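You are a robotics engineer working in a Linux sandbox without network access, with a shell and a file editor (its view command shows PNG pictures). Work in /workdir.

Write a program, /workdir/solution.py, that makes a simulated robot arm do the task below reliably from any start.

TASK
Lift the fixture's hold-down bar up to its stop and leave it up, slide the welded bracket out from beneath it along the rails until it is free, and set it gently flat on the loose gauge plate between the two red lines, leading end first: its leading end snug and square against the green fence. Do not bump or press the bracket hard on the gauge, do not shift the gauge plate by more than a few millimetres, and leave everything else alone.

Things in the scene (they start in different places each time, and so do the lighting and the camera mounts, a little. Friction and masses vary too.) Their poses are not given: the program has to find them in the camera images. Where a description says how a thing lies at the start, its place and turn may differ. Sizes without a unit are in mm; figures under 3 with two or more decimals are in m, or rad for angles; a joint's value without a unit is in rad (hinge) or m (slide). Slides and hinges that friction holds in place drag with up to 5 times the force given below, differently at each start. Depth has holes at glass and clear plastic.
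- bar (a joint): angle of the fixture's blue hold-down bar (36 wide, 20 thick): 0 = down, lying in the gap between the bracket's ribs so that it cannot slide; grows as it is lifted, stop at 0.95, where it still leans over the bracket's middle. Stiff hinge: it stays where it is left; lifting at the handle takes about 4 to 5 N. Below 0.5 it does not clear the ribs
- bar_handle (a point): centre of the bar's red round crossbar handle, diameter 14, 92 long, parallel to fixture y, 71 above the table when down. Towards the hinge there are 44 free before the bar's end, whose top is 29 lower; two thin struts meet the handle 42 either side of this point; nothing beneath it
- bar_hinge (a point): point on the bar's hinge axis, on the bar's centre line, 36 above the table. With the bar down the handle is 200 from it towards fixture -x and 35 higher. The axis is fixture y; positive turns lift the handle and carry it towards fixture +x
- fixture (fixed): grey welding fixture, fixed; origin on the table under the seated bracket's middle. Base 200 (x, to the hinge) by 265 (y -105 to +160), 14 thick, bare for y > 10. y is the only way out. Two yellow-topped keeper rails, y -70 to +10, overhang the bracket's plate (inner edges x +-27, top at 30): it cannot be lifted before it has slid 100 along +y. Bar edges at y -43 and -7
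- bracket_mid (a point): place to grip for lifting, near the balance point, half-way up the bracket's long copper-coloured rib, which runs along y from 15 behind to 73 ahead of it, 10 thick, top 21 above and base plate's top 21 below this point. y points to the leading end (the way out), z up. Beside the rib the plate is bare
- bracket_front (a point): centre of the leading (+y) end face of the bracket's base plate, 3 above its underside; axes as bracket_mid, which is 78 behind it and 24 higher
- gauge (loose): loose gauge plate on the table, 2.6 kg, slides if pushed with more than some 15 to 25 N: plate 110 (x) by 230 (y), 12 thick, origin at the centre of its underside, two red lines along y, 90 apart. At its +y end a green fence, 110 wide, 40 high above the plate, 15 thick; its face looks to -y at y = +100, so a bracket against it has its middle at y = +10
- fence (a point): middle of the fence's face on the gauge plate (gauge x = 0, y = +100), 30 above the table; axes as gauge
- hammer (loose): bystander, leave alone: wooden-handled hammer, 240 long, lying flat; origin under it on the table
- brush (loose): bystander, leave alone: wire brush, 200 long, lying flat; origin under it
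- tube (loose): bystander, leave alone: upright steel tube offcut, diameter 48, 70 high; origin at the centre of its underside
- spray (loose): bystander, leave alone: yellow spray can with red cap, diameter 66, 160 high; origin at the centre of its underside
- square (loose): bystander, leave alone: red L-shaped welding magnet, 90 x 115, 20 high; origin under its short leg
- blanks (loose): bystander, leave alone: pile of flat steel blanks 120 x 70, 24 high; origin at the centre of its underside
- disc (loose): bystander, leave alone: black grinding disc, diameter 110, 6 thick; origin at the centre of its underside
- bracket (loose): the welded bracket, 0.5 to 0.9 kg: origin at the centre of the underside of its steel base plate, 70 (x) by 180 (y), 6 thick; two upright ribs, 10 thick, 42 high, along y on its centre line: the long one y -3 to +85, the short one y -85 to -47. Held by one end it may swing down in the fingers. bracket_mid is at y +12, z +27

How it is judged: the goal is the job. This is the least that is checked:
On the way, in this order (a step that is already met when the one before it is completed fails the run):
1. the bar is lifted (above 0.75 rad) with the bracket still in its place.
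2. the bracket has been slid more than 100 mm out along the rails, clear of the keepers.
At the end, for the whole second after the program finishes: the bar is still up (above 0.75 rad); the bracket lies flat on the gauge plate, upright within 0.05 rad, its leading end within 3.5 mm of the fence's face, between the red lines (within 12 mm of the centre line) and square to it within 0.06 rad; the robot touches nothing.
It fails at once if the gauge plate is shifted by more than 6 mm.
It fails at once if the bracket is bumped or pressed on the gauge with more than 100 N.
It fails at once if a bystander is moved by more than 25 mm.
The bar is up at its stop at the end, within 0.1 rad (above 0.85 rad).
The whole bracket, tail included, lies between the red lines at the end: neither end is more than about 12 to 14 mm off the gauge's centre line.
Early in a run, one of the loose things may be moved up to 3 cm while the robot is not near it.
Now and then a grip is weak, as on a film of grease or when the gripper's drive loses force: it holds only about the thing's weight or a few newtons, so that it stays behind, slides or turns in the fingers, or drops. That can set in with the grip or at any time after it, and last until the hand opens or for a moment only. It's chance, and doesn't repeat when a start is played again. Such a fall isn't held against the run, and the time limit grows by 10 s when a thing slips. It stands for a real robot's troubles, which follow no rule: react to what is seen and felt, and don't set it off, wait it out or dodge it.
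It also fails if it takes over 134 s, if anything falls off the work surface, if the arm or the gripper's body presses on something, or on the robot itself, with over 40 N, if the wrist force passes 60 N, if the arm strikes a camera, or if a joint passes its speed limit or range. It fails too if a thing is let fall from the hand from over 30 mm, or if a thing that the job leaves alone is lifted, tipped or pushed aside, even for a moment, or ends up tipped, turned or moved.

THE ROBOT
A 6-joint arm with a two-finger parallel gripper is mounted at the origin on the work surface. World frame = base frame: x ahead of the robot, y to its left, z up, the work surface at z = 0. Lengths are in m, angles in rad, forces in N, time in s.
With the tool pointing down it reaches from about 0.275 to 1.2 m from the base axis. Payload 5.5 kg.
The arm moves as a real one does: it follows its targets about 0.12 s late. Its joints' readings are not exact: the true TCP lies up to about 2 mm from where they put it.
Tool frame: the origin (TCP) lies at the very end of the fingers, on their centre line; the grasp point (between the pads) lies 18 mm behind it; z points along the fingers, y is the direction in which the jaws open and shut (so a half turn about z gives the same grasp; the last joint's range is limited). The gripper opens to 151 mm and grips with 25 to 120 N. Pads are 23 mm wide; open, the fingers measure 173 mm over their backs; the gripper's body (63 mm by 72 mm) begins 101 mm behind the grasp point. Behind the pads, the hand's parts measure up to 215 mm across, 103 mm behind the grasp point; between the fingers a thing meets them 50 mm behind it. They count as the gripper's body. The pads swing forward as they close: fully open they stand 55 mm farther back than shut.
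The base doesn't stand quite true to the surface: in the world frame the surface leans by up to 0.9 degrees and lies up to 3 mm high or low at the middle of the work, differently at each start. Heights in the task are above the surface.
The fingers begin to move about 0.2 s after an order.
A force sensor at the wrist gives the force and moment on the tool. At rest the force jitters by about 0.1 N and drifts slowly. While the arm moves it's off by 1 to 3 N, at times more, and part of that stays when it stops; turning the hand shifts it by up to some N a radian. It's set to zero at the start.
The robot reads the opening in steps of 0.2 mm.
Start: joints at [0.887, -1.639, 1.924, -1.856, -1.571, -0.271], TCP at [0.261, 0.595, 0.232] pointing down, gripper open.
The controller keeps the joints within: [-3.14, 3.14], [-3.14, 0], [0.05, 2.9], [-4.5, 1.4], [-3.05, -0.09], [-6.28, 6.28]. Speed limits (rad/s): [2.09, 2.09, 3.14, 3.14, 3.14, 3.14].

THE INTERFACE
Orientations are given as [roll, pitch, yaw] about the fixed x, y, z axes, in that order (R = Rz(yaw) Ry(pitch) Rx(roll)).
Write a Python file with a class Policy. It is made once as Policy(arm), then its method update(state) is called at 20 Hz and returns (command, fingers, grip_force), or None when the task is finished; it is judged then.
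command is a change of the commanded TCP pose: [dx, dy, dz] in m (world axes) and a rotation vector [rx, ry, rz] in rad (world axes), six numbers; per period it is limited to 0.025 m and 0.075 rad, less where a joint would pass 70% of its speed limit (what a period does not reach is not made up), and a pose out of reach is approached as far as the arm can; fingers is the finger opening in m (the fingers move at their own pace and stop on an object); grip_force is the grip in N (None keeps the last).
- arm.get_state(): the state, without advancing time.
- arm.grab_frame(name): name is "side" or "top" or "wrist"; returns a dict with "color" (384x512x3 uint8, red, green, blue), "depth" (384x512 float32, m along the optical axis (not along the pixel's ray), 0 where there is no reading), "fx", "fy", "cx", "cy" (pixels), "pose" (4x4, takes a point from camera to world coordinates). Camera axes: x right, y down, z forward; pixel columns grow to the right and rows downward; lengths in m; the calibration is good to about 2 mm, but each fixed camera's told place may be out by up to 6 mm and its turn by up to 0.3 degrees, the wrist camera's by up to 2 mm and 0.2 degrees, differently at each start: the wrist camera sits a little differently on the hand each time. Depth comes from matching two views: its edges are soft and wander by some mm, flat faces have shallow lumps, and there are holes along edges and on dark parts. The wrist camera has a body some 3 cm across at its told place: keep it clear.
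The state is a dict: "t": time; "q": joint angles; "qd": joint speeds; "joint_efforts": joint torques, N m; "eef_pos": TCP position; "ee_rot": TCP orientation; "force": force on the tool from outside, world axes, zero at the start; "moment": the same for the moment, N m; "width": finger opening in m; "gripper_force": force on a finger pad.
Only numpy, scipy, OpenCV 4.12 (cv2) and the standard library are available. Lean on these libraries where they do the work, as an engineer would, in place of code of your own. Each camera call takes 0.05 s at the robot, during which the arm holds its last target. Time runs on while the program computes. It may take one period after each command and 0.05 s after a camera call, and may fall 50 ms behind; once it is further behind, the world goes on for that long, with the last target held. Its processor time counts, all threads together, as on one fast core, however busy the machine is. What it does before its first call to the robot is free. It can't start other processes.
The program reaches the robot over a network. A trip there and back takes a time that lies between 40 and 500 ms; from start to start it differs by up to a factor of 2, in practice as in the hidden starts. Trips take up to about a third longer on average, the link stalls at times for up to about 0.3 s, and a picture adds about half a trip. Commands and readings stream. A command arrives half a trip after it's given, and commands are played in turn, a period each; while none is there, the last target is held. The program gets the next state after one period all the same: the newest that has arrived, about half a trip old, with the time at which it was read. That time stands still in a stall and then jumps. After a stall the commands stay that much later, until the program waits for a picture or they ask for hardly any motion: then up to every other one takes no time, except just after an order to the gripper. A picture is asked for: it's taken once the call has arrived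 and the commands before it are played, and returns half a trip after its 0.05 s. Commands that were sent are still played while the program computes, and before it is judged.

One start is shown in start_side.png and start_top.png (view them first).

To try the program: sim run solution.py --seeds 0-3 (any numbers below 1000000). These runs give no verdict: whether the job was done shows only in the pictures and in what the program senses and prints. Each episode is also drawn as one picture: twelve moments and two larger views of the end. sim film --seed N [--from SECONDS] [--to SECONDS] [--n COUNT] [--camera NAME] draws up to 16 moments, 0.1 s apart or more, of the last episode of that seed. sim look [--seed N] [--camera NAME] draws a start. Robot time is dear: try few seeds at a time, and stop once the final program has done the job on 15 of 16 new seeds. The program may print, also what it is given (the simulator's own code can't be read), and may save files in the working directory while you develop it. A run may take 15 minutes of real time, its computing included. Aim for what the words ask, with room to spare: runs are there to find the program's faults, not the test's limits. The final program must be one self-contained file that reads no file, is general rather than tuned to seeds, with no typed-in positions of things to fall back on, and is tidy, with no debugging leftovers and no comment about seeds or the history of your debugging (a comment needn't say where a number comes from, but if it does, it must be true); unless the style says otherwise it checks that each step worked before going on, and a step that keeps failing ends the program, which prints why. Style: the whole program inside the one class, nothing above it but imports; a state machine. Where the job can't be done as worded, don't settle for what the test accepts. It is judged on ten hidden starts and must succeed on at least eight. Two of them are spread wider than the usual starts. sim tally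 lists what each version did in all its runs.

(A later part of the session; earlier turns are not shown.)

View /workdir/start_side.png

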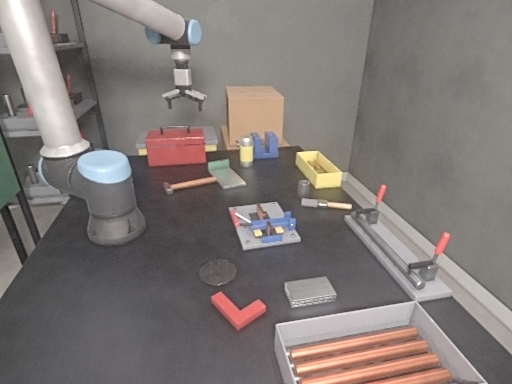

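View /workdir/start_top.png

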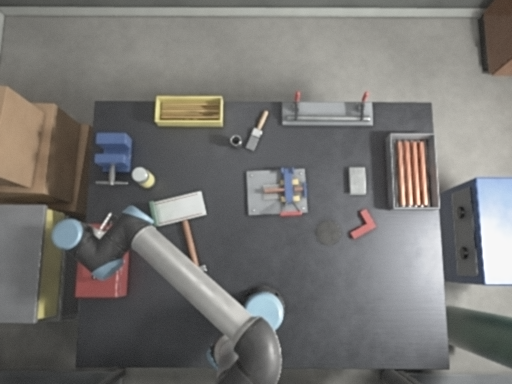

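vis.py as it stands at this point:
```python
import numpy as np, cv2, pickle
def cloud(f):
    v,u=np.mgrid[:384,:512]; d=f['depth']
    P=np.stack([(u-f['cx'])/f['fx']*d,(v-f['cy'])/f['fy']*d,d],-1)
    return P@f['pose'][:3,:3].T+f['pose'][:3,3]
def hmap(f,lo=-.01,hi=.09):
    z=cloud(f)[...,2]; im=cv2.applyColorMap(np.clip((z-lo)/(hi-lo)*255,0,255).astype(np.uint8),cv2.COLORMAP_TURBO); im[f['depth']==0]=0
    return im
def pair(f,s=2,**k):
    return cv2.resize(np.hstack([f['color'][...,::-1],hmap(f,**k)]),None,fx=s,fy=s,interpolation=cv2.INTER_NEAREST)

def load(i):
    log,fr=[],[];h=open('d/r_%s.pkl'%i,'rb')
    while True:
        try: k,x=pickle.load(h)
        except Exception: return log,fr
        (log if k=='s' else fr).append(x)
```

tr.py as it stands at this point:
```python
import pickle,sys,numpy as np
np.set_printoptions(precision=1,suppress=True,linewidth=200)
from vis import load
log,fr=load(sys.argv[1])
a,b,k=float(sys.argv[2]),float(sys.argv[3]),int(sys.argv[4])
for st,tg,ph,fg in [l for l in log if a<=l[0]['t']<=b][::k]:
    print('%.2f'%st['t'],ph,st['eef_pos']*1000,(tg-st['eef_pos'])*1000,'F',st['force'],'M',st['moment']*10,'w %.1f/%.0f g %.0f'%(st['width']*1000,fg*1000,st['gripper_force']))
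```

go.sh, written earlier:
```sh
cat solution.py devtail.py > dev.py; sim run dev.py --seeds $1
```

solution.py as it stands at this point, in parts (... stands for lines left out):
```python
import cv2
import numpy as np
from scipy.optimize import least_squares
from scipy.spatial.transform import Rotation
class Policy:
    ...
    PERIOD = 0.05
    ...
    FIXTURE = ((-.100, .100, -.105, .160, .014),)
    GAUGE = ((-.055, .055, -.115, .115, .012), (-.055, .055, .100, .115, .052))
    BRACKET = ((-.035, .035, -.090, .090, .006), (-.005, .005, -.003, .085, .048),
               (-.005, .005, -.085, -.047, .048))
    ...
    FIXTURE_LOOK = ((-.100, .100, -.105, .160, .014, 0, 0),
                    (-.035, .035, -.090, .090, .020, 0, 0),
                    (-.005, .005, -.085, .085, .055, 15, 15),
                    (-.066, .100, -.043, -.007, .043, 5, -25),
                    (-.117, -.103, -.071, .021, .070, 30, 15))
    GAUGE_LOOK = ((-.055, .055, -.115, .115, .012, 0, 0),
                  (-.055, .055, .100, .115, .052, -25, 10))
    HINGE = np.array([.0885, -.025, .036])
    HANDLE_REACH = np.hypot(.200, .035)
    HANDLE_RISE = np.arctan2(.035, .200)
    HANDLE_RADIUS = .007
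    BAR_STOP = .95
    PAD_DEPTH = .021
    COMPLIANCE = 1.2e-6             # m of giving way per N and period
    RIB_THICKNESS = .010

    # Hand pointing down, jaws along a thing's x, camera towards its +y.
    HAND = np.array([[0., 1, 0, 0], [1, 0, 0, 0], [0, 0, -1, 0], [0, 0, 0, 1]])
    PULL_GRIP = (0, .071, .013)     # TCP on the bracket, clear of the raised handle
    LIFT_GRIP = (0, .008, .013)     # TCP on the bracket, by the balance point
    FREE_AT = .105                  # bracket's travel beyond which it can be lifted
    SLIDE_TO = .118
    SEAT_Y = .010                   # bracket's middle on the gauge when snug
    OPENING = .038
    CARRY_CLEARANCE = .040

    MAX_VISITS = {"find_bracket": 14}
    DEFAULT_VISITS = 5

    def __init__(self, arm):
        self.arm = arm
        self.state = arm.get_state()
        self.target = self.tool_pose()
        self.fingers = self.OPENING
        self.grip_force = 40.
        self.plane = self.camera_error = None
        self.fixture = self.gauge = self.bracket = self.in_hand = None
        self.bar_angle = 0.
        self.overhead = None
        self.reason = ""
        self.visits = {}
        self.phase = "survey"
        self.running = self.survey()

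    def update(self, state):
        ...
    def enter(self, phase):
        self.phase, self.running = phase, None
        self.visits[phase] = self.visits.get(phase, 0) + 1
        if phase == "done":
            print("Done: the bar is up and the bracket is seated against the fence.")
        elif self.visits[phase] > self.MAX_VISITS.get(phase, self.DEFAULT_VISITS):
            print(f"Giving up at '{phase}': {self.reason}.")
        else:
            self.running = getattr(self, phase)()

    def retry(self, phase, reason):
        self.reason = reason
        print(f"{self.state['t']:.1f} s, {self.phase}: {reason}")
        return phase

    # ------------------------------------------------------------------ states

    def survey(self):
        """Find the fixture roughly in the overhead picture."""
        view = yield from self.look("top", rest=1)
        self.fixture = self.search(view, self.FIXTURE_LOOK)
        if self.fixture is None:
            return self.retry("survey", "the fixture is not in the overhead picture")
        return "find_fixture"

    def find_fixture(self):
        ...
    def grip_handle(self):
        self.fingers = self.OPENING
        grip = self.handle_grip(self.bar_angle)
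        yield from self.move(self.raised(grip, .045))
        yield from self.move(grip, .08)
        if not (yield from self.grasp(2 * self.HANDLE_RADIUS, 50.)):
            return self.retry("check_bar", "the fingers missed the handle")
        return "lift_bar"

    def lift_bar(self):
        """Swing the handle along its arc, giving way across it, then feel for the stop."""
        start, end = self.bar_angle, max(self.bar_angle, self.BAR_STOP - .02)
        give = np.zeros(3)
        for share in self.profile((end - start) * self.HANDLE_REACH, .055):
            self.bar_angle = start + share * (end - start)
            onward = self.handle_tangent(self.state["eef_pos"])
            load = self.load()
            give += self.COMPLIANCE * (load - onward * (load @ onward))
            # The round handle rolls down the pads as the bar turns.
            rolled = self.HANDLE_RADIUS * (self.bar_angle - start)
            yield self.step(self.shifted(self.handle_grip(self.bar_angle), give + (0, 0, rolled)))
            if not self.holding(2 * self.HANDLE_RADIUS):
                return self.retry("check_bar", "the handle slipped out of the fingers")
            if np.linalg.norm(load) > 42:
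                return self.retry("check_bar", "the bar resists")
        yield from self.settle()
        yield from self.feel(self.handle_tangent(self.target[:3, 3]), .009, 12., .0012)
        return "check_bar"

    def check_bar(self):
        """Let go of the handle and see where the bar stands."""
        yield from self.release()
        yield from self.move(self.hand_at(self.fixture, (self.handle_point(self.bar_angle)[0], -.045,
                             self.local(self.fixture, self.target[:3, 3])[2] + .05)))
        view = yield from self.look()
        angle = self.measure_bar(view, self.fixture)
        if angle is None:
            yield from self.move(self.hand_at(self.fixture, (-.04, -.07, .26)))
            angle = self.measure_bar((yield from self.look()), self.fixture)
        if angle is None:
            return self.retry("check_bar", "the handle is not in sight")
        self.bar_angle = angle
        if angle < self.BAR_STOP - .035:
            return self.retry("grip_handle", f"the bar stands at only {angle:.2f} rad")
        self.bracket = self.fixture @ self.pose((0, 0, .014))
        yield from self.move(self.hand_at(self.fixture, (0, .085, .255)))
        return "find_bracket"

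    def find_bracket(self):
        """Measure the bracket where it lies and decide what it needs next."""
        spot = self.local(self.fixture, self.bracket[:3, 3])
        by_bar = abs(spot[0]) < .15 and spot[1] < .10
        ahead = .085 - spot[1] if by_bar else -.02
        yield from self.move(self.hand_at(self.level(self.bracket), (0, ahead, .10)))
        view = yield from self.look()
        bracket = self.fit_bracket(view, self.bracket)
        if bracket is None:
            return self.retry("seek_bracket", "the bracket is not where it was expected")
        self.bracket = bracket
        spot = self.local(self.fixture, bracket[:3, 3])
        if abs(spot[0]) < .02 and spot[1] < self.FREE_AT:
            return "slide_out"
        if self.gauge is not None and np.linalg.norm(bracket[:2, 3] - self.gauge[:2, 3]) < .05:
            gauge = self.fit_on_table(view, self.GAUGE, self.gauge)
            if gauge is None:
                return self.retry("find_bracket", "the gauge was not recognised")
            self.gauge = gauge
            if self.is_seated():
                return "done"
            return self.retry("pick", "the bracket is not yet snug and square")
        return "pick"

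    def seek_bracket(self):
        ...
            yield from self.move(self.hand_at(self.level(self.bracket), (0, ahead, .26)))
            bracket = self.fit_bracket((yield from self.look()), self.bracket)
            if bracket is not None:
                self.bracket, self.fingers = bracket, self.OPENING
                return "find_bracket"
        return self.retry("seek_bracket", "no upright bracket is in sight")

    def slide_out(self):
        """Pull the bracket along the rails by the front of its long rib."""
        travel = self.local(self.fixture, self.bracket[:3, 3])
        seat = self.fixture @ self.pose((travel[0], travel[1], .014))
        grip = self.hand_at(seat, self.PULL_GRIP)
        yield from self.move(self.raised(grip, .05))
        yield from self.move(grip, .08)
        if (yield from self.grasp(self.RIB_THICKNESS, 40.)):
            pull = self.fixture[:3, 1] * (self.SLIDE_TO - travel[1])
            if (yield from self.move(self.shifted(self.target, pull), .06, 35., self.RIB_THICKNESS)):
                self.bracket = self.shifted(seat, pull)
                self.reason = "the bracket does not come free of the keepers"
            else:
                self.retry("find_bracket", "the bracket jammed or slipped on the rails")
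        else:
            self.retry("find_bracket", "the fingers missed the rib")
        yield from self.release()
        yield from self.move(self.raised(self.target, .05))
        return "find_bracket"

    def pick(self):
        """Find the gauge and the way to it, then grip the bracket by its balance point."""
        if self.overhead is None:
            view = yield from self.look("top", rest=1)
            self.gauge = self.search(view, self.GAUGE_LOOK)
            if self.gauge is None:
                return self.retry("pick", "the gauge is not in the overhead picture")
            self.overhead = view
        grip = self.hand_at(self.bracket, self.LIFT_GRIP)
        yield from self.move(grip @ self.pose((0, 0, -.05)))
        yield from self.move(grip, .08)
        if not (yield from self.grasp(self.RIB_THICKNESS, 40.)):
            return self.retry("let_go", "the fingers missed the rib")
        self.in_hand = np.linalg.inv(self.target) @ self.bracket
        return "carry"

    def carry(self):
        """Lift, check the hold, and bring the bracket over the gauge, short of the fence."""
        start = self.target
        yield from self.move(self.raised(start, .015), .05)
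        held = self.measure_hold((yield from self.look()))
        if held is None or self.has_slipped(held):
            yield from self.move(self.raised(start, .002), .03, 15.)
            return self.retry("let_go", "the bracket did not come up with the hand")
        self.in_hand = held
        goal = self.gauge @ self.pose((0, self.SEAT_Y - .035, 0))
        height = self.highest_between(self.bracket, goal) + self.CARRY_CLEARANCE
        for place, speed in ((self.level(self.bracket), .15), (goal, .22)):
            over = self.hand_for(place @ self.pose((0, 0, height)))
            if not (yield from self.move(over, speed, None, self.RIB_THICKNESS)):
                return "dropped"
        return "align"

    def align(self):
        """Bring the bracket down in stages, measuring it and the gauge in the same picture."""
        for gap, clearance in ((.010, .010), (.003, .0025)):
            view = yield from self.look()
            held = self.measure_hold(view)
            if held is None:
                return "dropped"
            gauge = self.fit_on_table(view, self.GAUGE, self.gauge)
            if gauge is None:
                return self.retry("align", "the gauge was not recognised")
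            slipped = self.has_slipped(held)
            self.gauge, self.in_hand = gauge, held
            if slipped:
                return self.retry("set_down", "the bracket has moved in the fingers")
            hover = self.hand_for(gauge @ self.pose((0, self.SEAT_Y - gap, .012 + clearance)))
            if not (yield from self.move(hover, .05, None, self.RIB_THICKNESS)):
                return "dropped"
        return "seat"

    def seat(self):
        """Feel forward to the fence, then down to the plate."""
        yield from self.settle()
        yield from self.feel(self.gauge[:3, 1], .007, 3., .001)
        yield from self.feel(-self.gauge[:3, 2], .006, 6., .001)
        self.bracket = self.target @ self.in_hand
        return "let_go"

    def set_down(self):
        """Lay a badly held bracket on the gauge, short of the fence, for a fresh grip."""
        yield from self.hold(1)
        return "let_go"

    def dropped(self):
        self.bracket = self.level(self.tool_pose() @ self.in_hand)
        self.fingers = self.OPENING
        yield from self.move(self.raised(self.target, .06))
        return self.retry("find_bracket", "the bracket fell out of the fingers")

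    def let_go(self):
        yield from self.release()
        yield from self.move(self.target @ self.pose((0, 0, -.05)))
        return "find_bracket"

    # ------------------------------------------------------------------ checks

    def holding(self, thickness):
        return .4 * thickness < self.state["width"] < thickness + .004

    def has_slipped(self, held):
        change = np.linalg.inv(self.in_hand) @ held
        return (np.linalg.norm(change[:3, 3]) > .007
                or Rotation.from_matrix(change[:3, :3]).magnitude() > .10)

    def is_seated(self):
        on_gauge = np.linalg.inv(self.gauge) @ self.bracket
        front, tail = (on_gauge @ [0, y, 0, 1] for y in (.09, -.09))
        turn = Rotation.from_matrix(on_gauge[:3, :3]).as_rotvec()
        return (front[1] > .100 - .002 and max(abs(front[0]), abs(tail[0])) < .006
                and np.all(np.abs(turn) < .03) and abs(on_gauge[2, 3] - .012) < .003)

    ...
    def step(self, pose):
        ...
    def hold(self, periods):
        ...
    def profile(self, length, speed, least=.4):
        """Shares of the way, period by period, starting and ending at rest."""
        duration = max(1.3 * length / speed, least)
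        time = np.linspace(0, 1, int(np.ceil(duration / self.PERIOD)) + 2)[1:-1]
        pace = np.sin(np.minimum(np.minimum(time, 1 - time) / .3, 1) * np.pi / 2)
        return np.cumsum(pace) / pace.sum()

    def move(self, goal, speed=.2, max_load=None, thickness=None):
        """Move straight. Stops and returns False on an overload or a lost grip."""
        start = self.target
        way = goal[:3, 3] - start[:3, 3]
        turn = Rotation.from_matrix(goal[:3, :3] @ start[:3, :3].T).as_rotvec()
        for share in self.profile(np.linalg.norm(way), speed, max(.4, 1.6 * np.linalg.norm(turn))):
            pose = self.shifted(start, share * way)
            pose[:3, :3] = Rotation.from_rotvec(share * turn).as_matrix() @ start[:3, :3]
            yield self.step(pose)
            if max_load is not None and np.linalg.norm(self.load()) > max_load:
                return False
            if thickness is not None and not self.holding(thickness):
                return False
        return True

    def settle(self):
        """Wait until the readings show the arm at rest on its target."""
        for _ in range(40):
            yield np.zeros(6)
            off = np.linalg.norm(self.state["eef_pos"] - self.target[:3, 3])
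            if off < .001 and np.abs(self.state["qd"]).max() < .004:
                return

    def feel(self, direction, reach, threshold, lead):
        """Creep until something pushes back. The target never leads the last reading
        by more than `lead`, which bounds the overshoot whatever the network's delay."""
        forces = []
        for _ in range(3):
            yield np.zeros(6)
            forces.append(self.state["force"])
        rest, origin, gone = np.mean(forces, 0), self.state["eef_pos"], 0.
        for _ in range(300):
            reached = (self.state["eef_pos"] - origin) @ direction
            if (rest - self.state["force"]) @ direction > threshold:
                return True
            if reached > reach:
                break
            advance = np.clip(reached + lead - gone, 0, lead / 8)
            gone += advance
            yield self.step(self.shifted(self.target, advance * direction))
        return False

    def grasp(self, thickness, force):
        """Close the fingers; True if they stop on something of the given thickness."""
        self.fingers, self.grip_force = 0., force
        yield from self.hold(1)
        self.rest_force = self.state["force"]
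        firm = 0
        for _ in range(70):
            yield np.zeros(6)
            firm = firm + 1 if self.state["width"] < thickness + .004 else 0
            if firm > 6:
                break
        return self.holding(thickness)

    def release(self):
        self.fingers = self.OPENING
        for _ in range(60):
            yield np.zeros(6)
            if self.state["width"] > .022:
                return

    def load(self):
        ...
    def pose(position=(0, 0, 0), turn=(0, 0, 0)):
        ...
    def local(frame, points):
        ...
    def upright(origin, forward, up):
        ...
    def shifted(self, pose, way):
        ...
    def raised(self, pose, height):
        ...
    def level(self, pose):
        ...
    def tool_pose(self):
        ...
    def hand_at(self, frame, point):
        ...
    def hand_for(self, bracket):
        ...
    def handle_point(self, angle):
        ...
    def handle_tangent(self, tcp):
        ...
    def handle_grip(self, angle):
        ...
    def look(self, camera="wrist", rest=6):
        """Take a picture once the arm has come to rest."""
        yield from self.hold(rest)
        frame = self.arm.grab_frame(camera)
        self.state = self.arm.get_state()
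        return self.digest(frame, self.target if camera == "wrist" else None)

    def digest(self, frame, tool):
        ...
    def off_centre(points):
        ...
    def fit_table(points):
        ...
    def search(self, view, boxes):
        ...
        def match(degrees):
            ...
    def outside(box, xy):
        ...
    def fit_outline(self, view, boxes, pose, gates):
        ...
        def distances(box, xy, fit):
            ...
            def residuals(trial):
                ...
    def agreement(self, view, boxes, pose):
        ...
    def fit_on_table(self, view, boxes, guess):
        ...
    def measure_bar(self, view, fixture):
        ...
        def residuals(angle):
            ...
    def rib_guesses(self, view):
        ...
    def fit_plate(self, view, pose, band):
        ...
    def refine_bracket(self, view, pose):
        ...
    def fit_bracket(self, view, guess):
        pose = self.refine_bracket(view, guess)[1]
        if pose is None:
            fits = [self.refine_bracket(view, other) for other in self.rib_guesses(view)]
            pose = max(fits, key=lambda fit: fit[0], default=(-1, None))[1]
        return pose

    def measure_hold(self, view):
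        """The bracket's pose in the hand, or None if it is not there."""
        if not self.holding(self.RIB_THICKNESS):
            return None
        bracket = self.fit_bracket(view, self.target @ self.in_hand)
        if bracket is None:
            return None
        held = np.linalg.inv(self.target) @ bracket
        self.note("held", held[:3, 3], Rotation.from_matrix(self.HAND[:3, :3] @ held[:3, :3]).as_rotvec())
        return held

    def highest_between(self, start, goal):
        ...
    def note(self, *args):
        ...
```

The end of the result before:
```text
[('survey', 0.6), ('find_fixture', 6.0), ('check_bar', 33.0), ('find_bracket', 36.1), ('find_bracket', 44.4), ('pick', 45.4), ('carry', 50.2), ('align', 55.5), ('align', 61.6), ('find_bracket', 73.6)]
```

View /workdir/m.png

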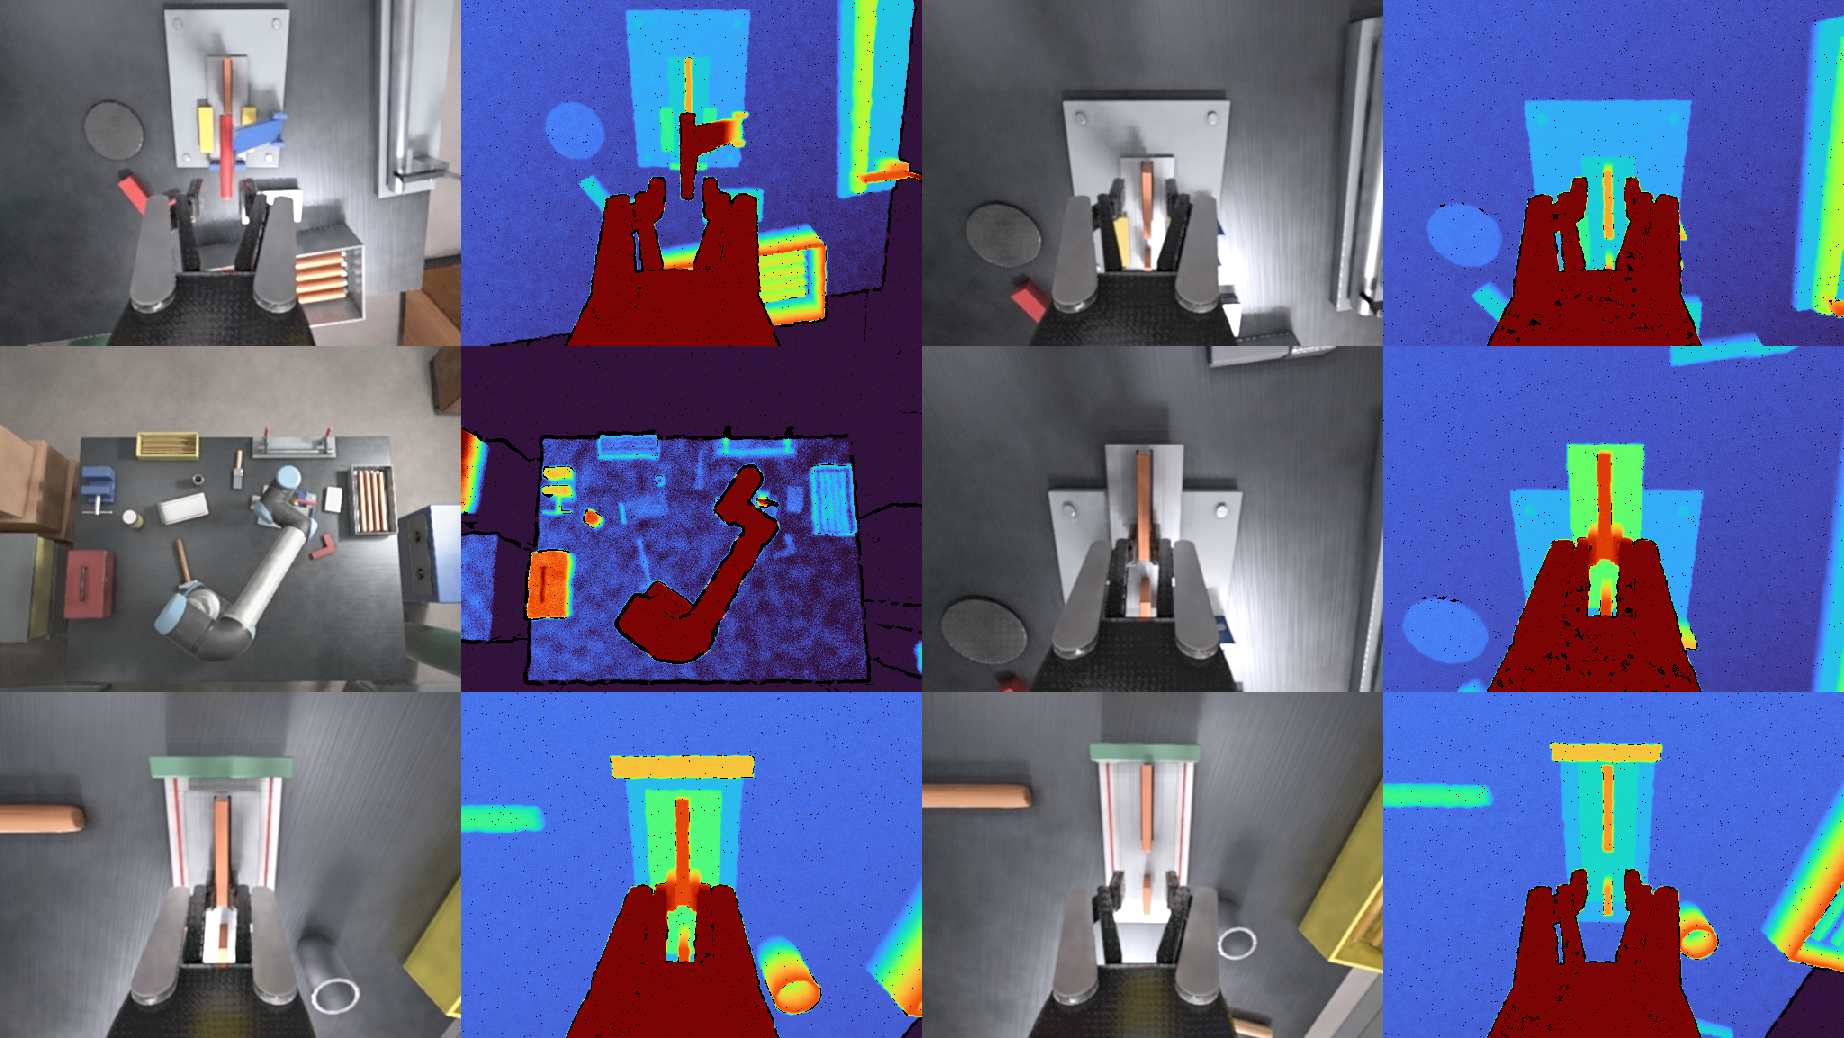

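```bash
cd /workdir; python3 - <<'E'
s=open('solution.py').read()
def rep(a,b):
    global s
    assert s.count(a)==1,(a,s.count(a)); s=s.replace(a,b)
def block(a,b,new):
    global s
    i=s.index(a);j=s.index(b);s=s[:i]+new+s[j:]
rep("LIFT_GRIP = (0, .008, .013)","LIFT_GRIP = (0, .006, .013)")
rep("CARRY_CLEARANCE = .040","CARRY_CLEARANCE = .050")
rep("        self.overhead = None\n","        self.obstacles = np.zeros((0, 3))\n        self.rest_force = np.zeros(3)\n")
rep('''            return self.retry("survey", "the fixture is not in the overhead picture")
''','''            return self.retry("survey", "the fixture is not in the overhead picture")
        self.add_obstacles(view)
''')
rep(".009, 12., .0012)",".012, 7., .0016)")
rep('''        yield from self.move(self.hand_at(self.fixture, (self.handle_point(self.bar_angle)[0], -.045,
                             self.local(self.fixture, self.target[:3, 3])[2] + .05)))
        view = yield from self.look()
        angle = self.measure_bar(view, self.fixture)
''','''        yield from self.move(self.handle_grip(self.bar_angle) @ self.pose((-.02, 0, -.055)))
        angle = self.measure_bar((yield from self.look()), self.fixture)
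''')
rep('''        yield from self.move(self.hand_at(self.fixture, (0, .085, .255)))
''','')
rep('''        yield from self.move(self.hand_at(self.level(self.bracket), (0, ahead, .10)))
''','''        lookout = self.hand_at(self.level(self.bracket), (0, ahead, .10))
        drop = self.target[2, 3] - lookout[2, 3]
        if drop > .05:
            yield from self.move(self.raised(lookout, drop))
        yield from self.move(lookout)
''')
rep("if abs(spot[0]) < .02 and spot[1] < self.FREE_AT:","if abs(spot[0]) < .02 and spot[1] < self.FREE_AT and abs(spot[2] - .014) < .004:")
block("    def slide_out(","    # ------------------------------------------------------------------ checks",'''    def slide_out(self):
        """Pull the bracket along the rails by the front of its long rib."""
        x, y, _ = self.local(self.fixture, self.bracket[:3, 3])
        seat = self.fixture @ self.pose((x, y, .014))
        if not (yield from self.grasp(self.hand_at(seat, self.PULL_GRIP), self.RIB_THICKNESS, 40.)):
            return self.retry("let_go", "the fingers missed the rib")
        pull = self.fixture[:3, 1] * (self.SLIDE_TO - y)
        if not (yield from self.move(self.shifted(self.target, pull), .06, 30.)):
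            return self.retry("let_go", "the bracket jammed or slipped on the rails")
        self.bracket = self.shifted(seat, pull)
        self.reason = "the bracket does not come free of the keepers"
        return "let_go"

    def find_gauge(self):
        """Find the gauge roughly, as late as possible in case it has been moved."""
        view = yield from self.look("top", rest=1)
        self.gauge = self.search(view, self.GAUGE_LOOK)
        if self.gauge is None:
            return self.retry("find_gauge", "the gauge is not in the overhead picture")
        self.add_obstacles(view)
        return "pick"

    def pick(self):
        """Grip the bracket by its balance point, lift it a little and check the hold."""
        if not (yield from self.grasp(self.hand_at(self.bracket, self.LIFT_GRIP), self.RIB_THICKNESS, 30.)):
            return self.retry("let_go", "the fingers missed the rib")
        self.in_hand = np.linalg.inv(self.target) @ self.bracket
        yield from self.move(self.raised(self.target, .012), .04)
        view = yield from self.look()
        if not self.holding():
            return self.retry("let_go", "the bracket slipped out of the fingers")
        if not self.check_hold(view):
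            return self.retry("set_down", "the bracket did not come up with the hand")
        return "carry"

    def carry(self):
        """Bring the bracket over the gauge, short of the fence."""
        goal = self.gauge @ self.pose((0, self.SEAT_Y - .035, 0))
        height = self.highest_between(self.bracket, goal) + self.CARRY_CLEARANCE
        for place, speed in ((self.level(self.bracket), .12), (goal, .20)):
            if not (yield from self.move(self.hand_for(place @ self.pose((0, 0, height))), speed, 30.)):
                return "dropped" if not self.holding() else self.retry("stop", "the way is blocked")
        return "align"

    def align(self):
        """Bring the bracket down in stages, measuring it and the gauge in the same picture."""
        for gap, clearance in ((.018, .032), (.008, .010), (.0025, .002)):
            view = yield from self.look()
            if not self.holding():
                return "dropped"
            gauge = self.fit_on_table(view, self.GAUGE, self.gauge)
            if gauge is not None:
                self.gauge = gauge
            if not self.check_hold(view):
                self.bracket = self.gauge @ self.pose((0, self.SEAT_Y - .018, .012))
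                return self.retry("set_down", "the bracket has moved in the fingers")
            if gauge is None:
                return self.retry("align", "the gauge was not recognised")
            hover = self.hand_for(gauge @ self.pose((0, self.SEAT_Y - gap, .012 + clearance)))
            if not (yield from self.move(hover, .05, 25.)):
                return "dropped" if not self.holding() else self.retry("align", "the bracket touched early")
        return "seat"

    def seat(self):
        """Feel forward to the fence, then down to the plate."""
        yield from self.settle()
        if not (yield from self.feel(self.gauge[:3, 1], .006, 3., .001)):
            self.report("the fence was not felt")
        if not (yield from self.feel(-self.gauge[:3, 2], .006, 4., .001)):
            self.report("the plate was not felt")
        self.bracket = self.target @ self.in_hand
        return "let_go"

    def set_down(self):
        """Lay a badly held bracket down at `self.bracket`, for a fresh grip.

        The hand stays upright; a tilted bracket turns flat in the fingers as it lands."""
        pads = self.local(self.in_hand, np.array([0, 0, -.015]))
        flat = self.hand_at(self.bracket, (0, pads[1], pads[2] - .015 + .003))
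        drop = max(0, self.target[2, 3] - flat[2, 3])
        yield from self.move(self.raised(flat, drop), .06)
        if not (yield from self.move(flat, .02, 25.)) and not self.holding():
            return "dropped"
        yield from self.settle()
        yield from self.feel(-self.bracket[:3, 2], .005, 6., .0015)
        return "let_go"

    def dropped(self):
        self.bracket = self.level(self.tool_pose() @ self.in_hand)
        self.fingers = self.OPENING
        yield from self.move(self.raised(self.target, .05))
        return self.retry("find_bracket", "the bracket fell out of the fingers")

    def let_go(self):
        yield from self.release()
        yield from self.move(self.target @ self.pose((0, 0, -.05)))
        return "find_bracket"

''')
block("    def holding(","    def is_seated(",'''    def holding(self):
        return .4 * self.thickness < self.state["width"] < self.thickness + .004

    def check_hold(self, view):
        """Measure the bracket's pose in the hand; False if it has moved or cannot be made out."""
        bracket = self.fit_bracket(view, self.target @ self.in_hand)
        if bracket is None:
            return False
        before, self.in_hand = self.in_hand, np.linalg.inv(self.target) @ bracket
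        self.note("held", self.in_hand[:3, 3], Rotation.from_matrix(self.HAND[:3, :3] @ self.in_hand[:3, :3]).as_rotvec())
        change = np.linalg.inv(before) @ self.in_hand
        return np.linalg.norm(change[:3, 3]) < .005 and Rotation.from_matrix(change[:3, :3]).magnitude() < .06

''')
rep('''        return (front[1] > .100''','''        self.note("seated", front, tail, turn)
        return (front[1] > .100''')
rep('''    def move(self, goal, speed=.2, max_load=None, thickness=None):
        """Move straight. Stops and returns False on an overload or a lost grip."""''','''    def move(self, goal, speed=.2, max_load=None):
        """Move straight. With `max_load`, stop and return False on an overload or a lost grip."""''')
rep('''            if max_load is not None and np.linalg.norm(self.load()) > max_load:
                return False
            if thickness is not None and not self.holding(thickness):
                return False
''','''            if max_load is not None and (np.linalg.norm(self.load()) > max_load or not self.holding()):
                return False
''')
rep("if off < .001 and","if off < .004 and")
rep("for _ in range(300):","for _ in range(160):")
rep("            if reached > reach:\n","            if reached > reach or not self.holding():\n")
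block("    def grasp(","    def release(",'''    def grasp(self, grip, thickness, force):
        """Come down to a grip and close; True if the fingers stop on the expected thickness."""
        yield from self.move(grip @ self.pose((0, 0, -.05)))
        yield from self.move(grip, .08)
        self.rest_force = self.state["force"]
        self.fingers, self.grip_force, self.thickness = 0., force, thickness
        firm = 0
        for _ in range(70):
            yield np.zeros(6)
            firm = firm + 1 if self.state["width"] < thickness + .004 else 0
            if firm > 6:
                break
        return self.holding()

''')
rep('''        self.fingers = self.OPENING
        grip = self.handle_grip(self.bar_angle)
        yield from self.move(self.raised(grip, .045))
        yield from self.move(grip, .08)
        if not (yield from self.grasp(2 * self.HANDLE_RADIUS, 50.)):''','''        if not (yield from self.grasp(self.handle_grip(self.bar_angle), 2 * self.HANDLE_RADIUS, 50.)):''')
rep("self.holding(2 * self.HANDLE_RADIUS)","self.holding()")
rep("        self.grip_force = 40.\n","        self.grip_force = self.thickness = None\n")
rep('''        if self.gauge is not None and np.linalg''','''        if self.gauge is None:
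            return "find_gauge"
        if np.linalg''')
rep('''        elif self.visits[phase] > self.MAX_VISITS.get(phase, self.DEFAULT_VISITS):
            print(f"Giving up at '{phase}': {self.reason}.")''','''        elif self.visits[phase] > self.MAX_VISITS.get(phase, self.DEFAULT_VISITS):
            print(f"Giving up: {self.reason}.")''')
rep('MAX_VISITS = {"find_bracket": 14}','MAX_VISITS = {"find_bracket": 12, "let_go": 10, "stop": 0}')
rep('''    def retry(self, phase, reason):
        self.reason = reason
        print(f"{self.state['t']:.1f} s, {self.phase}: {reason}")
''','''    def report(self, reason):
        self.reason = reason
        print(f"{self.state['t']:.1f} s, {self.phase}: {reason}")

    def retry(self, phase, reason):
        self.report(reason)
''')
rep('''        return self.digest(frame, self.target''','''        if np.linalg.norm(self.state["eef_pos"] - self.target[:3, 3]) > .006:
            yield from self.settle()
            self.target = self.tool_pose()      # the controller did not reach the commanded pose
        return self.digest(frame, self.target''')
block("    def measure_hold(","    def note(",'''    def add_obstacles(self, view):
        """Remember what stands on the table beside the fixture and its way out, as (x, y, height)."""
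        heights = cv2.medianBlur(np.where(view["valid"], view["heights"], 0).astype(np.float32), 3)
        arm = cv2.dilate((heights > .2).astype(np.uint8), np.ones((11, 11))) > 0
        found = np.dstack([view["points"][..., :2], heights])[view["valid"] & ~arm & (heights > .014)]
        xy = self.local(self.fixture, found)[:, :2]
        apart = (self.outside(self.FIXTURE[0], xy) > .03) & (self.outside((-.035, .035, 0, .21), xy) > .015)
        self.obstacles = np.vstack([self.obstacles, found[apart]])

    def highest_between(self, start, goal):
        """Height of the tallest thing that the bracket passes over or close by on its way."""
        found = self.obstacles[self.outside(self.GAUGE[0], self.local(self.gauge, self.obstacles)[:, :2]) > .02]
        swept = np.zeros(len(found), bool)
        for share in np.linspace(0, 1, 12):
            blend = (1 - share) * start + share * goal
            place = self.upright(blend[:3, 3], blend[:3, 1], goal[:3, 2])
            swept |= self.outside(self.BRACKET[0], self.local(place, found)[:, :2]) < .03
        self.note("highest", found[swept, 2].max(initial=.014))
        return found[swept, 2].max(initial=.014)

''')
open('solution.py','w').write(s)
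E
cat > t2.py <<'E'
from vis import *
import sys
from solution import Policy
np.set_printoptions(precision=4,suppress=True,linewidth=200)
class P(Policy):
    def __init__(s): s.plane=s.camera_error=None
log,fr=load(sys.argv[1]);p=P()
for r in fr:
    v=p.digest(r['f'],r['tool'])
    if r['tool'] is None or r['gauge'] is None or np.linalg.norm(r['tool'][:2,3]-r['gauge'][:2,3])>.1: continue
    g=p.fit_on_table(v,p.GAUGE,r['gauge'])
    # red lines from colour on the plate plane
    T=np.linalg.inv(g)@v['pose'];vv,uu=np.mgrid[:384,:512];ray=np.dstack([(uu-v['cx'])/v['fx'],(vv-v['cy'])/v['fy'],np.ones(uu.shape)])@T[:3,:3].T
    Q=T[:3,3]+ray*((.012-T[2,3])/ray[...,2])[...,None]
    out=[]
    for sx in(-.045,.045):
        m=(abs(Q[...,0]-sx)<.005)&(abs(Q[...,1])<.09)&v['valid']&(v['chroma'][...,0]>6)&(abs(v['heights']-.012)<.004);w=v['chroma'][...,0][m]-6
        out.append((m.sum(),np.polyfit(Q[m][:,1],Q[m][:,0],1,w=np.sqrt(w))) if m.sum()>20 else None)
    print(r['phase'],np.arctan2(g[1,0],g[0,0]).round(4),out)
E
python3 t2.py 178053
```

```text
align 0.2581 [(np.int64(91), array([ 0.0017, -0.0452])), (np.int64(67), array([0.0049, 0.0444]))]
align 0.2589 [(np.int64(819), array([ 0.0064, -0.0456])), (np.int64(675), array([0.0072, 0.0442]))]
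find_bracket 0.2503 [(np.int64(722), array([-0.0028, -0.0449])), (np.int64(624), array([-0.0031,  0.045 ]))]
```

```bash
cd /workdir; python3 - <<'E'
s=open('solution.py').read()
def rep(a,b):
    global s
    assert s.count(a)==1,(a,s.count(a)); s=s.replace(a,b)
rep('''        if np.linalg.norm(self.state["eef_pos"] - self.target[:3, 3]) > .006:
            yield from self.settle()
''','''        if self.off_target() > .006 and not (yield from self.settle()):
''')
rep('''            off = np.linalg.norm(self.state["eef_pos"] - self.target[:3, 3])
            if off < .004 and np.abs(self.state["qd"]).max() < .004:
                return
''','''            if self.off_target() < .004 and np.abs(self.state["qd"]).max() < .004:
                return True
        return False

    def off_target(self):
        return np.linalg.norm(self.state["eef_pos"] - self.target[:3, 3])
''')
rep('''        """Wait until the readings show the arm at rest on its target."""''','''        """Wait until the readings show the arm at rest on its target; False if they never do."""''')
open('solution.py','w').write(s)
E
bash go.sh 1-4 | grep -v cand
```

```text
seed 1: ran (50.21 s, 2.05 s of it while the program computed)
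  peaks (forces smoothed over 0.04 s; joint_speed as a share of its limit): {'wrist_N': 25.94, 'joint_speed': 0.39}
  printed:
    ID 184908
        search 0.8457 -4 0.5551 -0.1708
    0.4 -> find_fixture
        table [0.628] [0.] [ 0.5539 -0.1853 -0.0026] -0.0962
        bar 0.0048 580
    5.2 -> grip_handle
    8.1 -> lift_bar
    15.6 -> check_bar
        bar 0.9463 1006
    17.6 -> find_bracket
    20.3 -> slide_out
    25.2 -> let_go
    26.4 -> find_bracket
    27.9 -> find_gauge
        search 0.8487 -12 0.4642 0.3658
    28.6 -> pick
        held [-0.0052 -0.001   0.0139] [0.0016 0.0031 0.0015]
    33.0 -> carry
        highest 0.031
    36.5 -> align
        table [0.1577 1.    ] [0. 0.] [ 0.4672  0.3459 -0.0018] -0.1869
        held [-0.0058 -0.0005  0.014 ] [0.0012 0.0023 0.0044]
        table [0.2083 1.    ] [0. 0.] [ 0.4676  0.3457 -0.0018] -0.1858
        held [-0.0056 -0.0009  0.014 ] [ 0.0017  0.0019 -0.001 ]
        table [0.1637 1.    ] [0. 0.] [ 0.4675  0.346  -0.0018] -0.1857
        held [-0.0055 -0.001   0.014 ] [ 0.0012  0.0025 -0.0001]
    41.4 -> seat
    46.3 -> let_go
    47.4 -> find_bracket
        table [0.2917 1.    ] [0.0149 0.    ] [ 0.4678  0.3464 -0.0019] -0.1855
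        seated [0.0003 0.1004 0.0119 1.    ] [ 0.0007 -0.0796  0.0119  1.    ] [-0.0003 -0.0014  0.0025]
    48.7 -> done
    Done: the bar is up and the bracket is seated against the fence.
seed 2: ran (54.99 s, 2.19 s of it while the program computed)
  peaks (forces smoothed over 0.04 s; joint_speed as a share of its limit): {'wrist_N': 23.52, 'joint_speed': 0.47}
  printed:
    ID 166169
        search 0.8586 -8 0.4805 -0.2932
    0.5 -> find_fixture
        table [0.631] [0.] [ 0.4684 -0.291  -0.0075] -0.162
        bar 0.0125 605
    5.9 -> grip_handle
    9.0 -> lift_bar
    17.3 -> check_bar
        bar 0.9471 985
    19.7 -> find_bracket
    22.7 -> slide_out
    27.8 -> let_go
    29.0 -> find_bracket
    30.6 -> find_gauge
        search 0.8223 -8 0.5324 0.2701
    31.7 -> pick
        held [-0.0052 -0.0007  0.0138] [ 0.0016 -0.0005  0.0001]
    36.4 -> carry
        highest 0.0174
    39.8 -> align
        table [0.2143 1.    ] [0. 0.] [ 0.5199  0.2645 -0.0014] -0.1732
        held [-0.006  -0.0009  0.0139] [ 0.0009  0.0009 -0.002 ]
        table [0.2143 1.    ] [0. 0.] [ 0.5194  0.2646 -0.0013] -0.1767
        held [-0.0059 -0.0009  0.0139] [ 0.0011  0.0017 -0.0009]
        table [0.1607 1.    ] [0. 0.] [ 0.5194  0.2649 -0.0013] -0.1753
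        held [-0.006  -0.0009  0.0138] [ 0.001   0.0011 -0.002 ]
    45.2 -> seat
    50.6 -> let_go
    51.9 -> find_bracket
        table [0.3036 1.    ] [0. 0.] [ 0.5201  0.2654 -0.0015] -0.1725
        seated [0.0006 0.1003 0.0119 1.    ] [ 0.0001 -0.0797  0.012   1.    ] [-0.0005  0.0024 -0.0026]
    53.4 -> done
    Done: the bar is up and the bracket is seated against the fence.
seed 3: ran (48.83 s, 2.11 s of it while the program computed)
  peaks (forces smoothed over 0.04 s; joint_speed as a share of its limit): {'wrist_N': 24.8, 'joint_speed': 0.38}
  printed:
    ID 154667
        search 0.8625 10 0.5664 -0.1393
    0.5 -> find_fixture
        table [0.6339] [0.003] [ 0.5631 -0.1326 -0.0034] 0.1299
        bar 0.04 616
    5.2 -> grip_handle
    8.1 -> lift_bar
    15.5 -> check_bar
        bar 0.944 1013
    17.5 -> find_bracket
    20.2 -> slide_out
    25.1 -> let_go
    26.2 -> find_bracket
    27.8 -> find_gauge
        search 0.8296 8 0.5739 0.2609
    28.5 -> pick
        held [-0.0051 -0.0003  0.0138] [0.0007 0.0007 0.004 ]
    32.9 -> carry
        highest 0.014
    35.2 -> align
        table [0.253 1.   ] [0. 0.] [ 0.5753  0.2605 -0.0017] 0.1331
        held [-0.0053 -0.0004  0.0139] [ 0.0011 -0.0007  0.0027]
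        table [0.2143 1.    ] [0. 0.] [ 0.5751  0.2611 -0.0016] 0.131
        held [-0.0053 -0.0006  0.0139] [0.0008 0.0001 0.0003]
        table [0.1607 1.    ] [0. 0.] [ 0.5749  0.2612 -0.0017] 0.1312
        held [-0.0054 -0.0005  0.0139] [0.0015 0.0011 0.0034]
    39.9 -> seat
    44.8 -> let_go
    46.0 -> find_bracket
        table [0.3095 1.    ] [0. 0.] [ 0.5751  0.2612 -0.0016] 0.133
        seated [0.0009 0.1002 0.0118 1.    ] [-0.     -0.0798  0.0118  1.    ] [-0.      0.0007 -0.0053]
    47.3 -> done
    Done: the bar is up and the bracket is seated against the fence.
seed 4: ran (50.42 s, 2.09 s of it while the program computed)
  peaks (forces smoothed over 0.04 s; joint_speed as a share of its limit): {'wrist_N': 27.25, 'joint_speed': 0.36}
  printed:
    ID 178769
        search 0.8514 2 0.6012 -0.1183
    0.5 -> find_fixture
        table [0.628] [0.] [ 0.6038 -0.1182 -0.0036] -0.0091
        bar 0.0441 607
    5.2 -> grip_handle
    8.2 -> lift_bar
    15.8 -> check_bar
        bar 0.9484 1014
    17.9 -> find_bracket
    20.8 -> slide_out
    25.8 -> let_go
    27.0 -> find_bracket
    28.7 -> find_gauge
        search 0.8173 16 0.5236 0.2733
    29.4 -> pick
        held [-0.0054 -0.0008  0.0135] [-0.0001  0.0026  0.004 ]
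    33.8 -> carry
        highest 0.014
    36.3 -> align
        table [0.2143 1.    ] [0. 0.] [ 0.5301  0.2722 -0.0032] 0.3084
        held [-0.0057 -0.0009  0.0135] [0.0009 0.0027 0.0003]
        table [0.2024 1.    ] [0. 0.] [ 0.5302  0.2726 -0.0031] 0.3135
        held [-0.0056 -0.0011  0.0135] [0.0017 0.0009 0.0003]
        table [0.1488 1.    ] [0. 0.] [ 0.5303  0.2726 -0.003 ] 0.3111
        held [-0.0056 -0.0011  0.0135] [ 0.0016  0.0026 -0.0016]
    41.2 -> seat
    46.3 -> let_go
    47.4 -> find_bracket
        table [0.2827 1.    ] [0. 0.] [ 0.53    0.2728 -0.0034] 0.3106
        seated [0.0012 0.1002 0.012  1.    ] [ 0.0018 -0.0798  0.0119  1.    ] [ 0.0007 -0.0011  0.0032]
    48.8 -> done
    Done: the bar is up and the bracket is seated against the fence.
seed 1 drawn, picture: /workdir/pics/film_15_1.png
seed 2 drawn, picture: /workdir/pics/film_15_2.png
seed 3 drawn, picture: /workdir/pics/film_15_3.png
seed 4 drawn, picture: /workdir/pics/film_15_4.png
4 run
```

```bash
cd /workdir; cat > fault.py <<'E'

Base2=Policy
class Policy(Base2):
    n=None
    def update(s,st):
        if s.n is None: s.n={}
        r=super().update(st)
        if r is None: return r
        k=s.n[s.phase]=s.n.get(s.phase,0)+1
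        for ph,a,b,w in FAULTS:
            if s.phase==ph and a<=k<b and r[1]==0:
                if k==a: print('INJECT',ph)
                return r[0],w,r[2]
        return r
E
cat > gof.sh <<'E'
(cat solution.py devtail.py; echo "FAULTS=$2"; cat fault.py) > devf.py; sim run devf.py --seeds $1
E
bash gof.sh 5 "[('lift_bar',35,55,.02),('slide_out',75,100,.014),('carry',38,50,.012)]"
```

```text
seed 5: stopped at 15.77 s: the force at the wrist passed 60 N (15.77 s, 0.75 s of it while the program computed)
  peaks (forces smoothed over 0.04 s; joint_speed as a share of its limit): {'wrist_N': 60.32, 'joint_speed': 0.37}
  printed:
    ID 170538
        search 0.8702 -4 0.5971 -0.1436
    0.4 -> find_fixture
        table [0.6429] [0.] [ 0.5951 -0.1406 -0.0066] -0.0875
        bar 0.0008 602
    5.2 -> grip_handle
    8.1 -> lift_bar
    INJECT lift_bar
    10.4 s, lift_bar: the handle slipped out of the fingers
    10.4 -> check_bar
        bar 0.453 995
    12.4 s, check_bar: the bar stands at only 0.45 rad
    12.4 -> grip_handle
    14.7 -> lift_bar
    15.4 s, lift_bar: the handle slipped out of the fingers
    15.4 -> check_bar
seed 5 drawn, picture: /workdir/pics/film_16_5.png
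1 run
```

```bash
cd /workdir; python3 tr.py 170538 9.5 16 2; sim film --seed 5 --from 12 --to 15.8 --n 12 --camera wrist
```

```text
9.53 lift_bar [ 487.4 -157.1   69.6] [11.  -1.4 27.6] F [-1.5 -4.1 -8.2] M [-14.1  10.8   0.3] w 11.1/0 g 50
9.63 lift_bar [ 489.1 -157.3   74.8] [11.6 -1.4 27.3] F [-1.7 -3.9 -7.5] M [-13.6  12.9   0.4] w 11.1/0 g 50
9.73 lift_bar [ 490.8 -157.5   79.8] [12.4 -1.5 27.2] F [-1.4 -3.7 -7.6] M [-14.   12.3   0.5] w 11.1/0 g 50
9.81 lift_bar [ 492.2 -157.7   83.5] [13.6 -1.6 28.3] F [-2.3 -3.5 -6.3] M [-11.   14.8   0.4] w 11.1/0 g 50
9.93 lift_bar [ 494.3 -157.9   88.9] [14.2 -1.7 27.7] F [-2.2 -3.6 -7.8] M [-14.5  12.7   0.6] w 11.1/0 g 50
10.03 lift_bar [ 496.2 -158.1   93.3] [15.1 -1.8 28. ] F [-2.9 -3.8 -7.3] M [-14.1  13.1   0.6] w 11.1/0 g 50
10.12 lift_bar [ 498.2 -158.4   97.8] [16.  -1.8 28. ] F [-1.2 -3.7 -8.1] M [-14.1  11.    0.5] w 11.1/0 g 50
10.22 lift_bar [ 500.6 -158.6  102.7] [16.7 -1.9 27.7] F [-1.7 -3.8 -7.6] M [-13.6  13.9   0.6] w 11.1/0 g 50
10.32 lift_bar [ 503.2 -159.   107.9] [17.2 -1.9 26.8] F [-1.9 -3.4 -7.3] M [-13.6  13.2   0.6] w 10.8/0 g 50
10.43 check_bar [ 506.6 -159.3  113.4] [15.4 -1.7 23.5] F [-0.5  0.7  0.3] M [-0.3 -0.4 -0.1] w 18.6/38 g 0
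10.53 check_bar [ 509.2 -159.6  118. ] [12.8 -1.4 19. ] F [-3.8 -0.5 -2.9] M [-2.1 11.9  0.2] w 20.1/38 g 2
10.63 check_bar [ 512.  -159.9  122.7] [10.1 -1.2 14.2] F [-4.5 -0.6 -2.3] M [-3.5 16.9  0.3] w 20.1/38 g 2
10.70 check_bar [ 513.9 -160.1  125.8] [ 8.2 -1.  11.2] F [-6.6 -1.  -1.4] M [-2.8 22.   0.5] w 20.1/38 g 3
10.81 check_bar [ 517.  -160.4  130.6] [ 5.  -0.6  6.4] F [-7.7  0.  -0.2] M [-1.1 30.8  0.5] w 20.1/38 g 4
10.92 check_bar [ 520.  -160.8  134.9] [ 2.  -0.3  2. ] F [-10.5   0.9   3.5] M [ 3.8 39.7  0.5] w 20.1/38 g 5
11.01 check_bar [ 520.9 -160.9  136.2] [ 1.1 -0.2  0.8] F [-10.4   0.3   2.5] M [ 2.1 39.9  0.6] w 20.1/38 g 5
11.07 check_bar [ 521.6 -161.   136.6] [ 0.3 -1.7  4.4] F [0.4 0.2 0.5] M [-0.4 -0.5  0.1] w 26.3/38 g 0
11.23 check_bar [ 522.  -161.1  137. ] [-0.6 -7.3 18.3] F [-0.1 -0.3 -0.1] M [-0.3  0.   0. ] w 38.0/38 g 0
11.33 check_bar [ 522.  -161.1  137. ] [ -1.  -13.2  33.1] F [ 0.  -0.3 -0.1] M [-0.4  0.1  0. ] w 38.0/38 g 0
11.41 check_bar [ 522.  -161.1  137. ] [ -1.4 -18.8  47.3] F [-0.1 -0.1  0.1] M [-0.5  0.1  0. ] w 38.0/38 g 0
11.50 check_bar [ 522.  -161.1  137. ] [ -1.6 -20.4  51.3] F [-0.3 -0.4 -0.3] M [-0.5 -0.   0.2] w 38.0/38 g 0
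11.63 check_bar [ 521.7 -161.6  138.5] [ -1.3 -19.9  49.8] F [ 0.3  1.  -1.6] M [0.8 0.1 0.1] w 38.0/38 g 0
11.72 check_bar [ 521.4 -164.8  146.7] [ -0.9 -16.7  41.6] F [-0.5  0.1 -1.2] M [0.2 0.2 0.1] w 38.0/38 g 0
11.83 grip_handle [ 521.2 -170.9  161.6] [-1.  -9.  25.8] F [-0.3 -0.8  0.7] M [-0.4  0.1  0.2] w 38.0/38 g 0
12.51 grip_handle [ 520.5 -181.5  188.3] [-1.1  7.3 -3.9] F [-0.4 -0.3 -0.1] M [-0.4  0.1 -0. ] w 38.0/38 g 0
12.60 grip_handle [ 520.5 -181.5  188.3] [-1.9 13.2 -7.1] F [-0.  -0.2 -0.2] M [-0.4  0.1  0.1] w 38.0/38 g 0
12.70 grip_handle [ 520.5 -181.5  188.3] [ -2.7  18.8 -10.1] F [-0.1 -0.2 -0.1] M [-0.5  0.2  0.1] w 38.0/38 g 0
12.81 grip_handle [ 520.5 -181.5  188.3] [ -3.   20.5 -12. ] F [-0.2 -0.2  0.1] M [-0.5  0.   0.1] w 38.0/38 g 0
12.90 grip_handle [ 520.5 -181.1  188.1] [ -3.   20.1 -16.5] F [-0.4 -0.8 -0.1] M [-1.7 -0.2 -0. ] w 38.0/38 g 0
13.02 grip_handle [ 519.9 -177.1  186. ] [ -2.4  16.3 -21.2] F [-0.7 -1.   0.2] M [-1.  0.  0.] w 38.0/38 g 0
13.12 grip_handle [ 519.1 -171.6  183. ] [ -1.6  10.8 -25.3] F [-0.2  0.3 -0.8] M [-0.7  0.1  0.1] w 38.0/38 g 0
13.18 grip_handle [ 518.5 -167.8  180.9] [ -1.    7.1 -30.4] F [-0.5 -0.5 -0.8] M [-0.4  0.1  0. ] w 38.0/38 g 0
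13.31 grip_handle [ 517.7 -162.3  177.6] [ -0.2   1.7 -34.3] F [-0.4  0.4 -0.4] M [0.6 0.4 0.1] w 38.0/38 g 0
13.42 grip_handle [ 517.6 -161.2  174.2] [ -0.2   0.7 -37.9] F [-0.3 -0.3  0.8] M [-0.3  0.1 -0. ] w 38.0/38 g 0
13.52 grip_handle [ 517.6 -161.   168.5] [ -0.2   0.6 -38.3] F [-0.4 -0.6  0.7] M [-0.5  0.1 -0.1] w 38.0/38 g 0
13.62 grip_handle [ 517.5 -160.9  161.7] [ -0.1   0.5 -34.4] F [-0.7  0.3 -0.4] M [-0.6  0.2  0.1] w 38.0/38 g 0
13.71 grip_handle [ 517.5 -160.8  155.2] [ -0.1   0.4 -27.9] F [-0.5 -0.2 -0.5] M [-0.4  0.1  0.1] w 38.0/0 g 0
13.82 grip_handle [ 517.5 -160.7  146.9] [ -0.1   0.3 -19.6] F [-0.1 -0.3 -0.1] M [-0.4  0.1  0. ] w 38.0/0 g 0
13.93 grip_handle [ 517.5 -160.6  139.8] [ -0.    0.2 -12.5] F [-0.1  0.1  0.3] M [-0.6  0.2  0. ] w 38.0/0 g 0
14.02 grip_handle [ 517.4 -160.5  133.8] [ 0.   0.1 -6.5] F [ 0.1 -0.1 -0.3] M [-0.6  0.2  0.1] w 38.0/0 g 0
14.11 grip_handle [ 517.3 -160.4  129.6] [ 0.1 -0.  -2.3] F [-0.8  0.1 -0.5] M [-0.6  0.2  0. ] w 38.0/0 g 0
14.20 grip_handle [ 517.3 -160.3  127.7] [ 0.1 -0.1 -0.4] F [-0.1 -0.  -0.4] M [-0.5  0.2  0.1] w 38.0/0 g 0
14.27 grip_handle [ 517.3 -160.4  127.4] [ 0.1 -0.  -0.1] F [-0.2 -0.4 -0.1] M [-0.5  0.2 -0. ] w 38.0/0 g 0
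14.43 grip_handle [ 517.4 -160.4  127.3] [ 0. -0.  0.] F [-0.1 -0.1  0.1] M [-0.4 -0.   0.1] w 14.4/0 g 0
14.51 grip_handle [ 517.3 -160.4  127.3] [ 0.2 -0.  -0. ] F [-4.   0.7  3.5] M [ 3.2 14.4  0.2] w 11.3/0 g 51
14.61 grip_handle [ 517.2 -160.4  127.3] [ 0.2 -0.  -0. ] F [-3.9  0.8  3.5] M [ 3.1 14.2  0.3] w 11.3/0 g 51
14.71 lift_bar [ 517.3 -160.4  127.3] [ 0.3 -0.   0.2] F [-3.9  0.8  3.8] M [ 3.2 14.1  0.2] w 11.3/0 g 51
14.82 lift_bar [ 517.3 -160.4  127.3] [ 1.2 -0.1  1.5] F [-4.   0.6  3.5] M [ 3.2 14.2  0.4] w 11.3/0 g 51
14.91 lift_bar [ 517.3 -160.4  127.3] [ 2.7 -0.3  3.6] F [-3.9  1.   3.7] M [ 3.2 14.4  0.3] w 11.3/0 g 51
15.02 lift_bar [ 517.3 -160.4  127.3] [ 4.8 -0.5  6.5] F [-4.   0.7  3.8] M [ 3.2 14.3  0.3] w 11.3/0 g 51
15.12 lift_bar [ 517.3 -160.4  127.3] [ 7.5 -0.8  9.9] F [-4.1  0.8  3.3] M [ 3.  14.2  0.3] w 11.3/0 g 51
15.22 lift_bar [ 517.3 -160.4  127.4] [10.5 -1.1 13.7] F [-3.7 -0.9 -1.1] M [-2.8 12.4  0.1] w 11.3/0 g 50
15.26 lift_bar [ 517.3 -160.4  127.4] [13.9 -1.5 17.7] F [-3.2 -1.8 -3.5] M [-6.6 10.   0.2] w 11.3/0 g 50
15.42 check_bar [ 519.1 -160.6  129.7] [13.9 -1.5 17.5] F [-0.2 -0.4 -0.5] M [-0.5  0.2 -0. ] w 19.9/38 g 0
15.50 check_bar [ 520.5 -160.7  131.7] [12.5 -1.3 15.5] F [-0.8 -0.6 -0.4] M [-0.5  0.4  0. ] w 19.9/38 g 0
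picture: /workdir/pics/part_0_5.png
```

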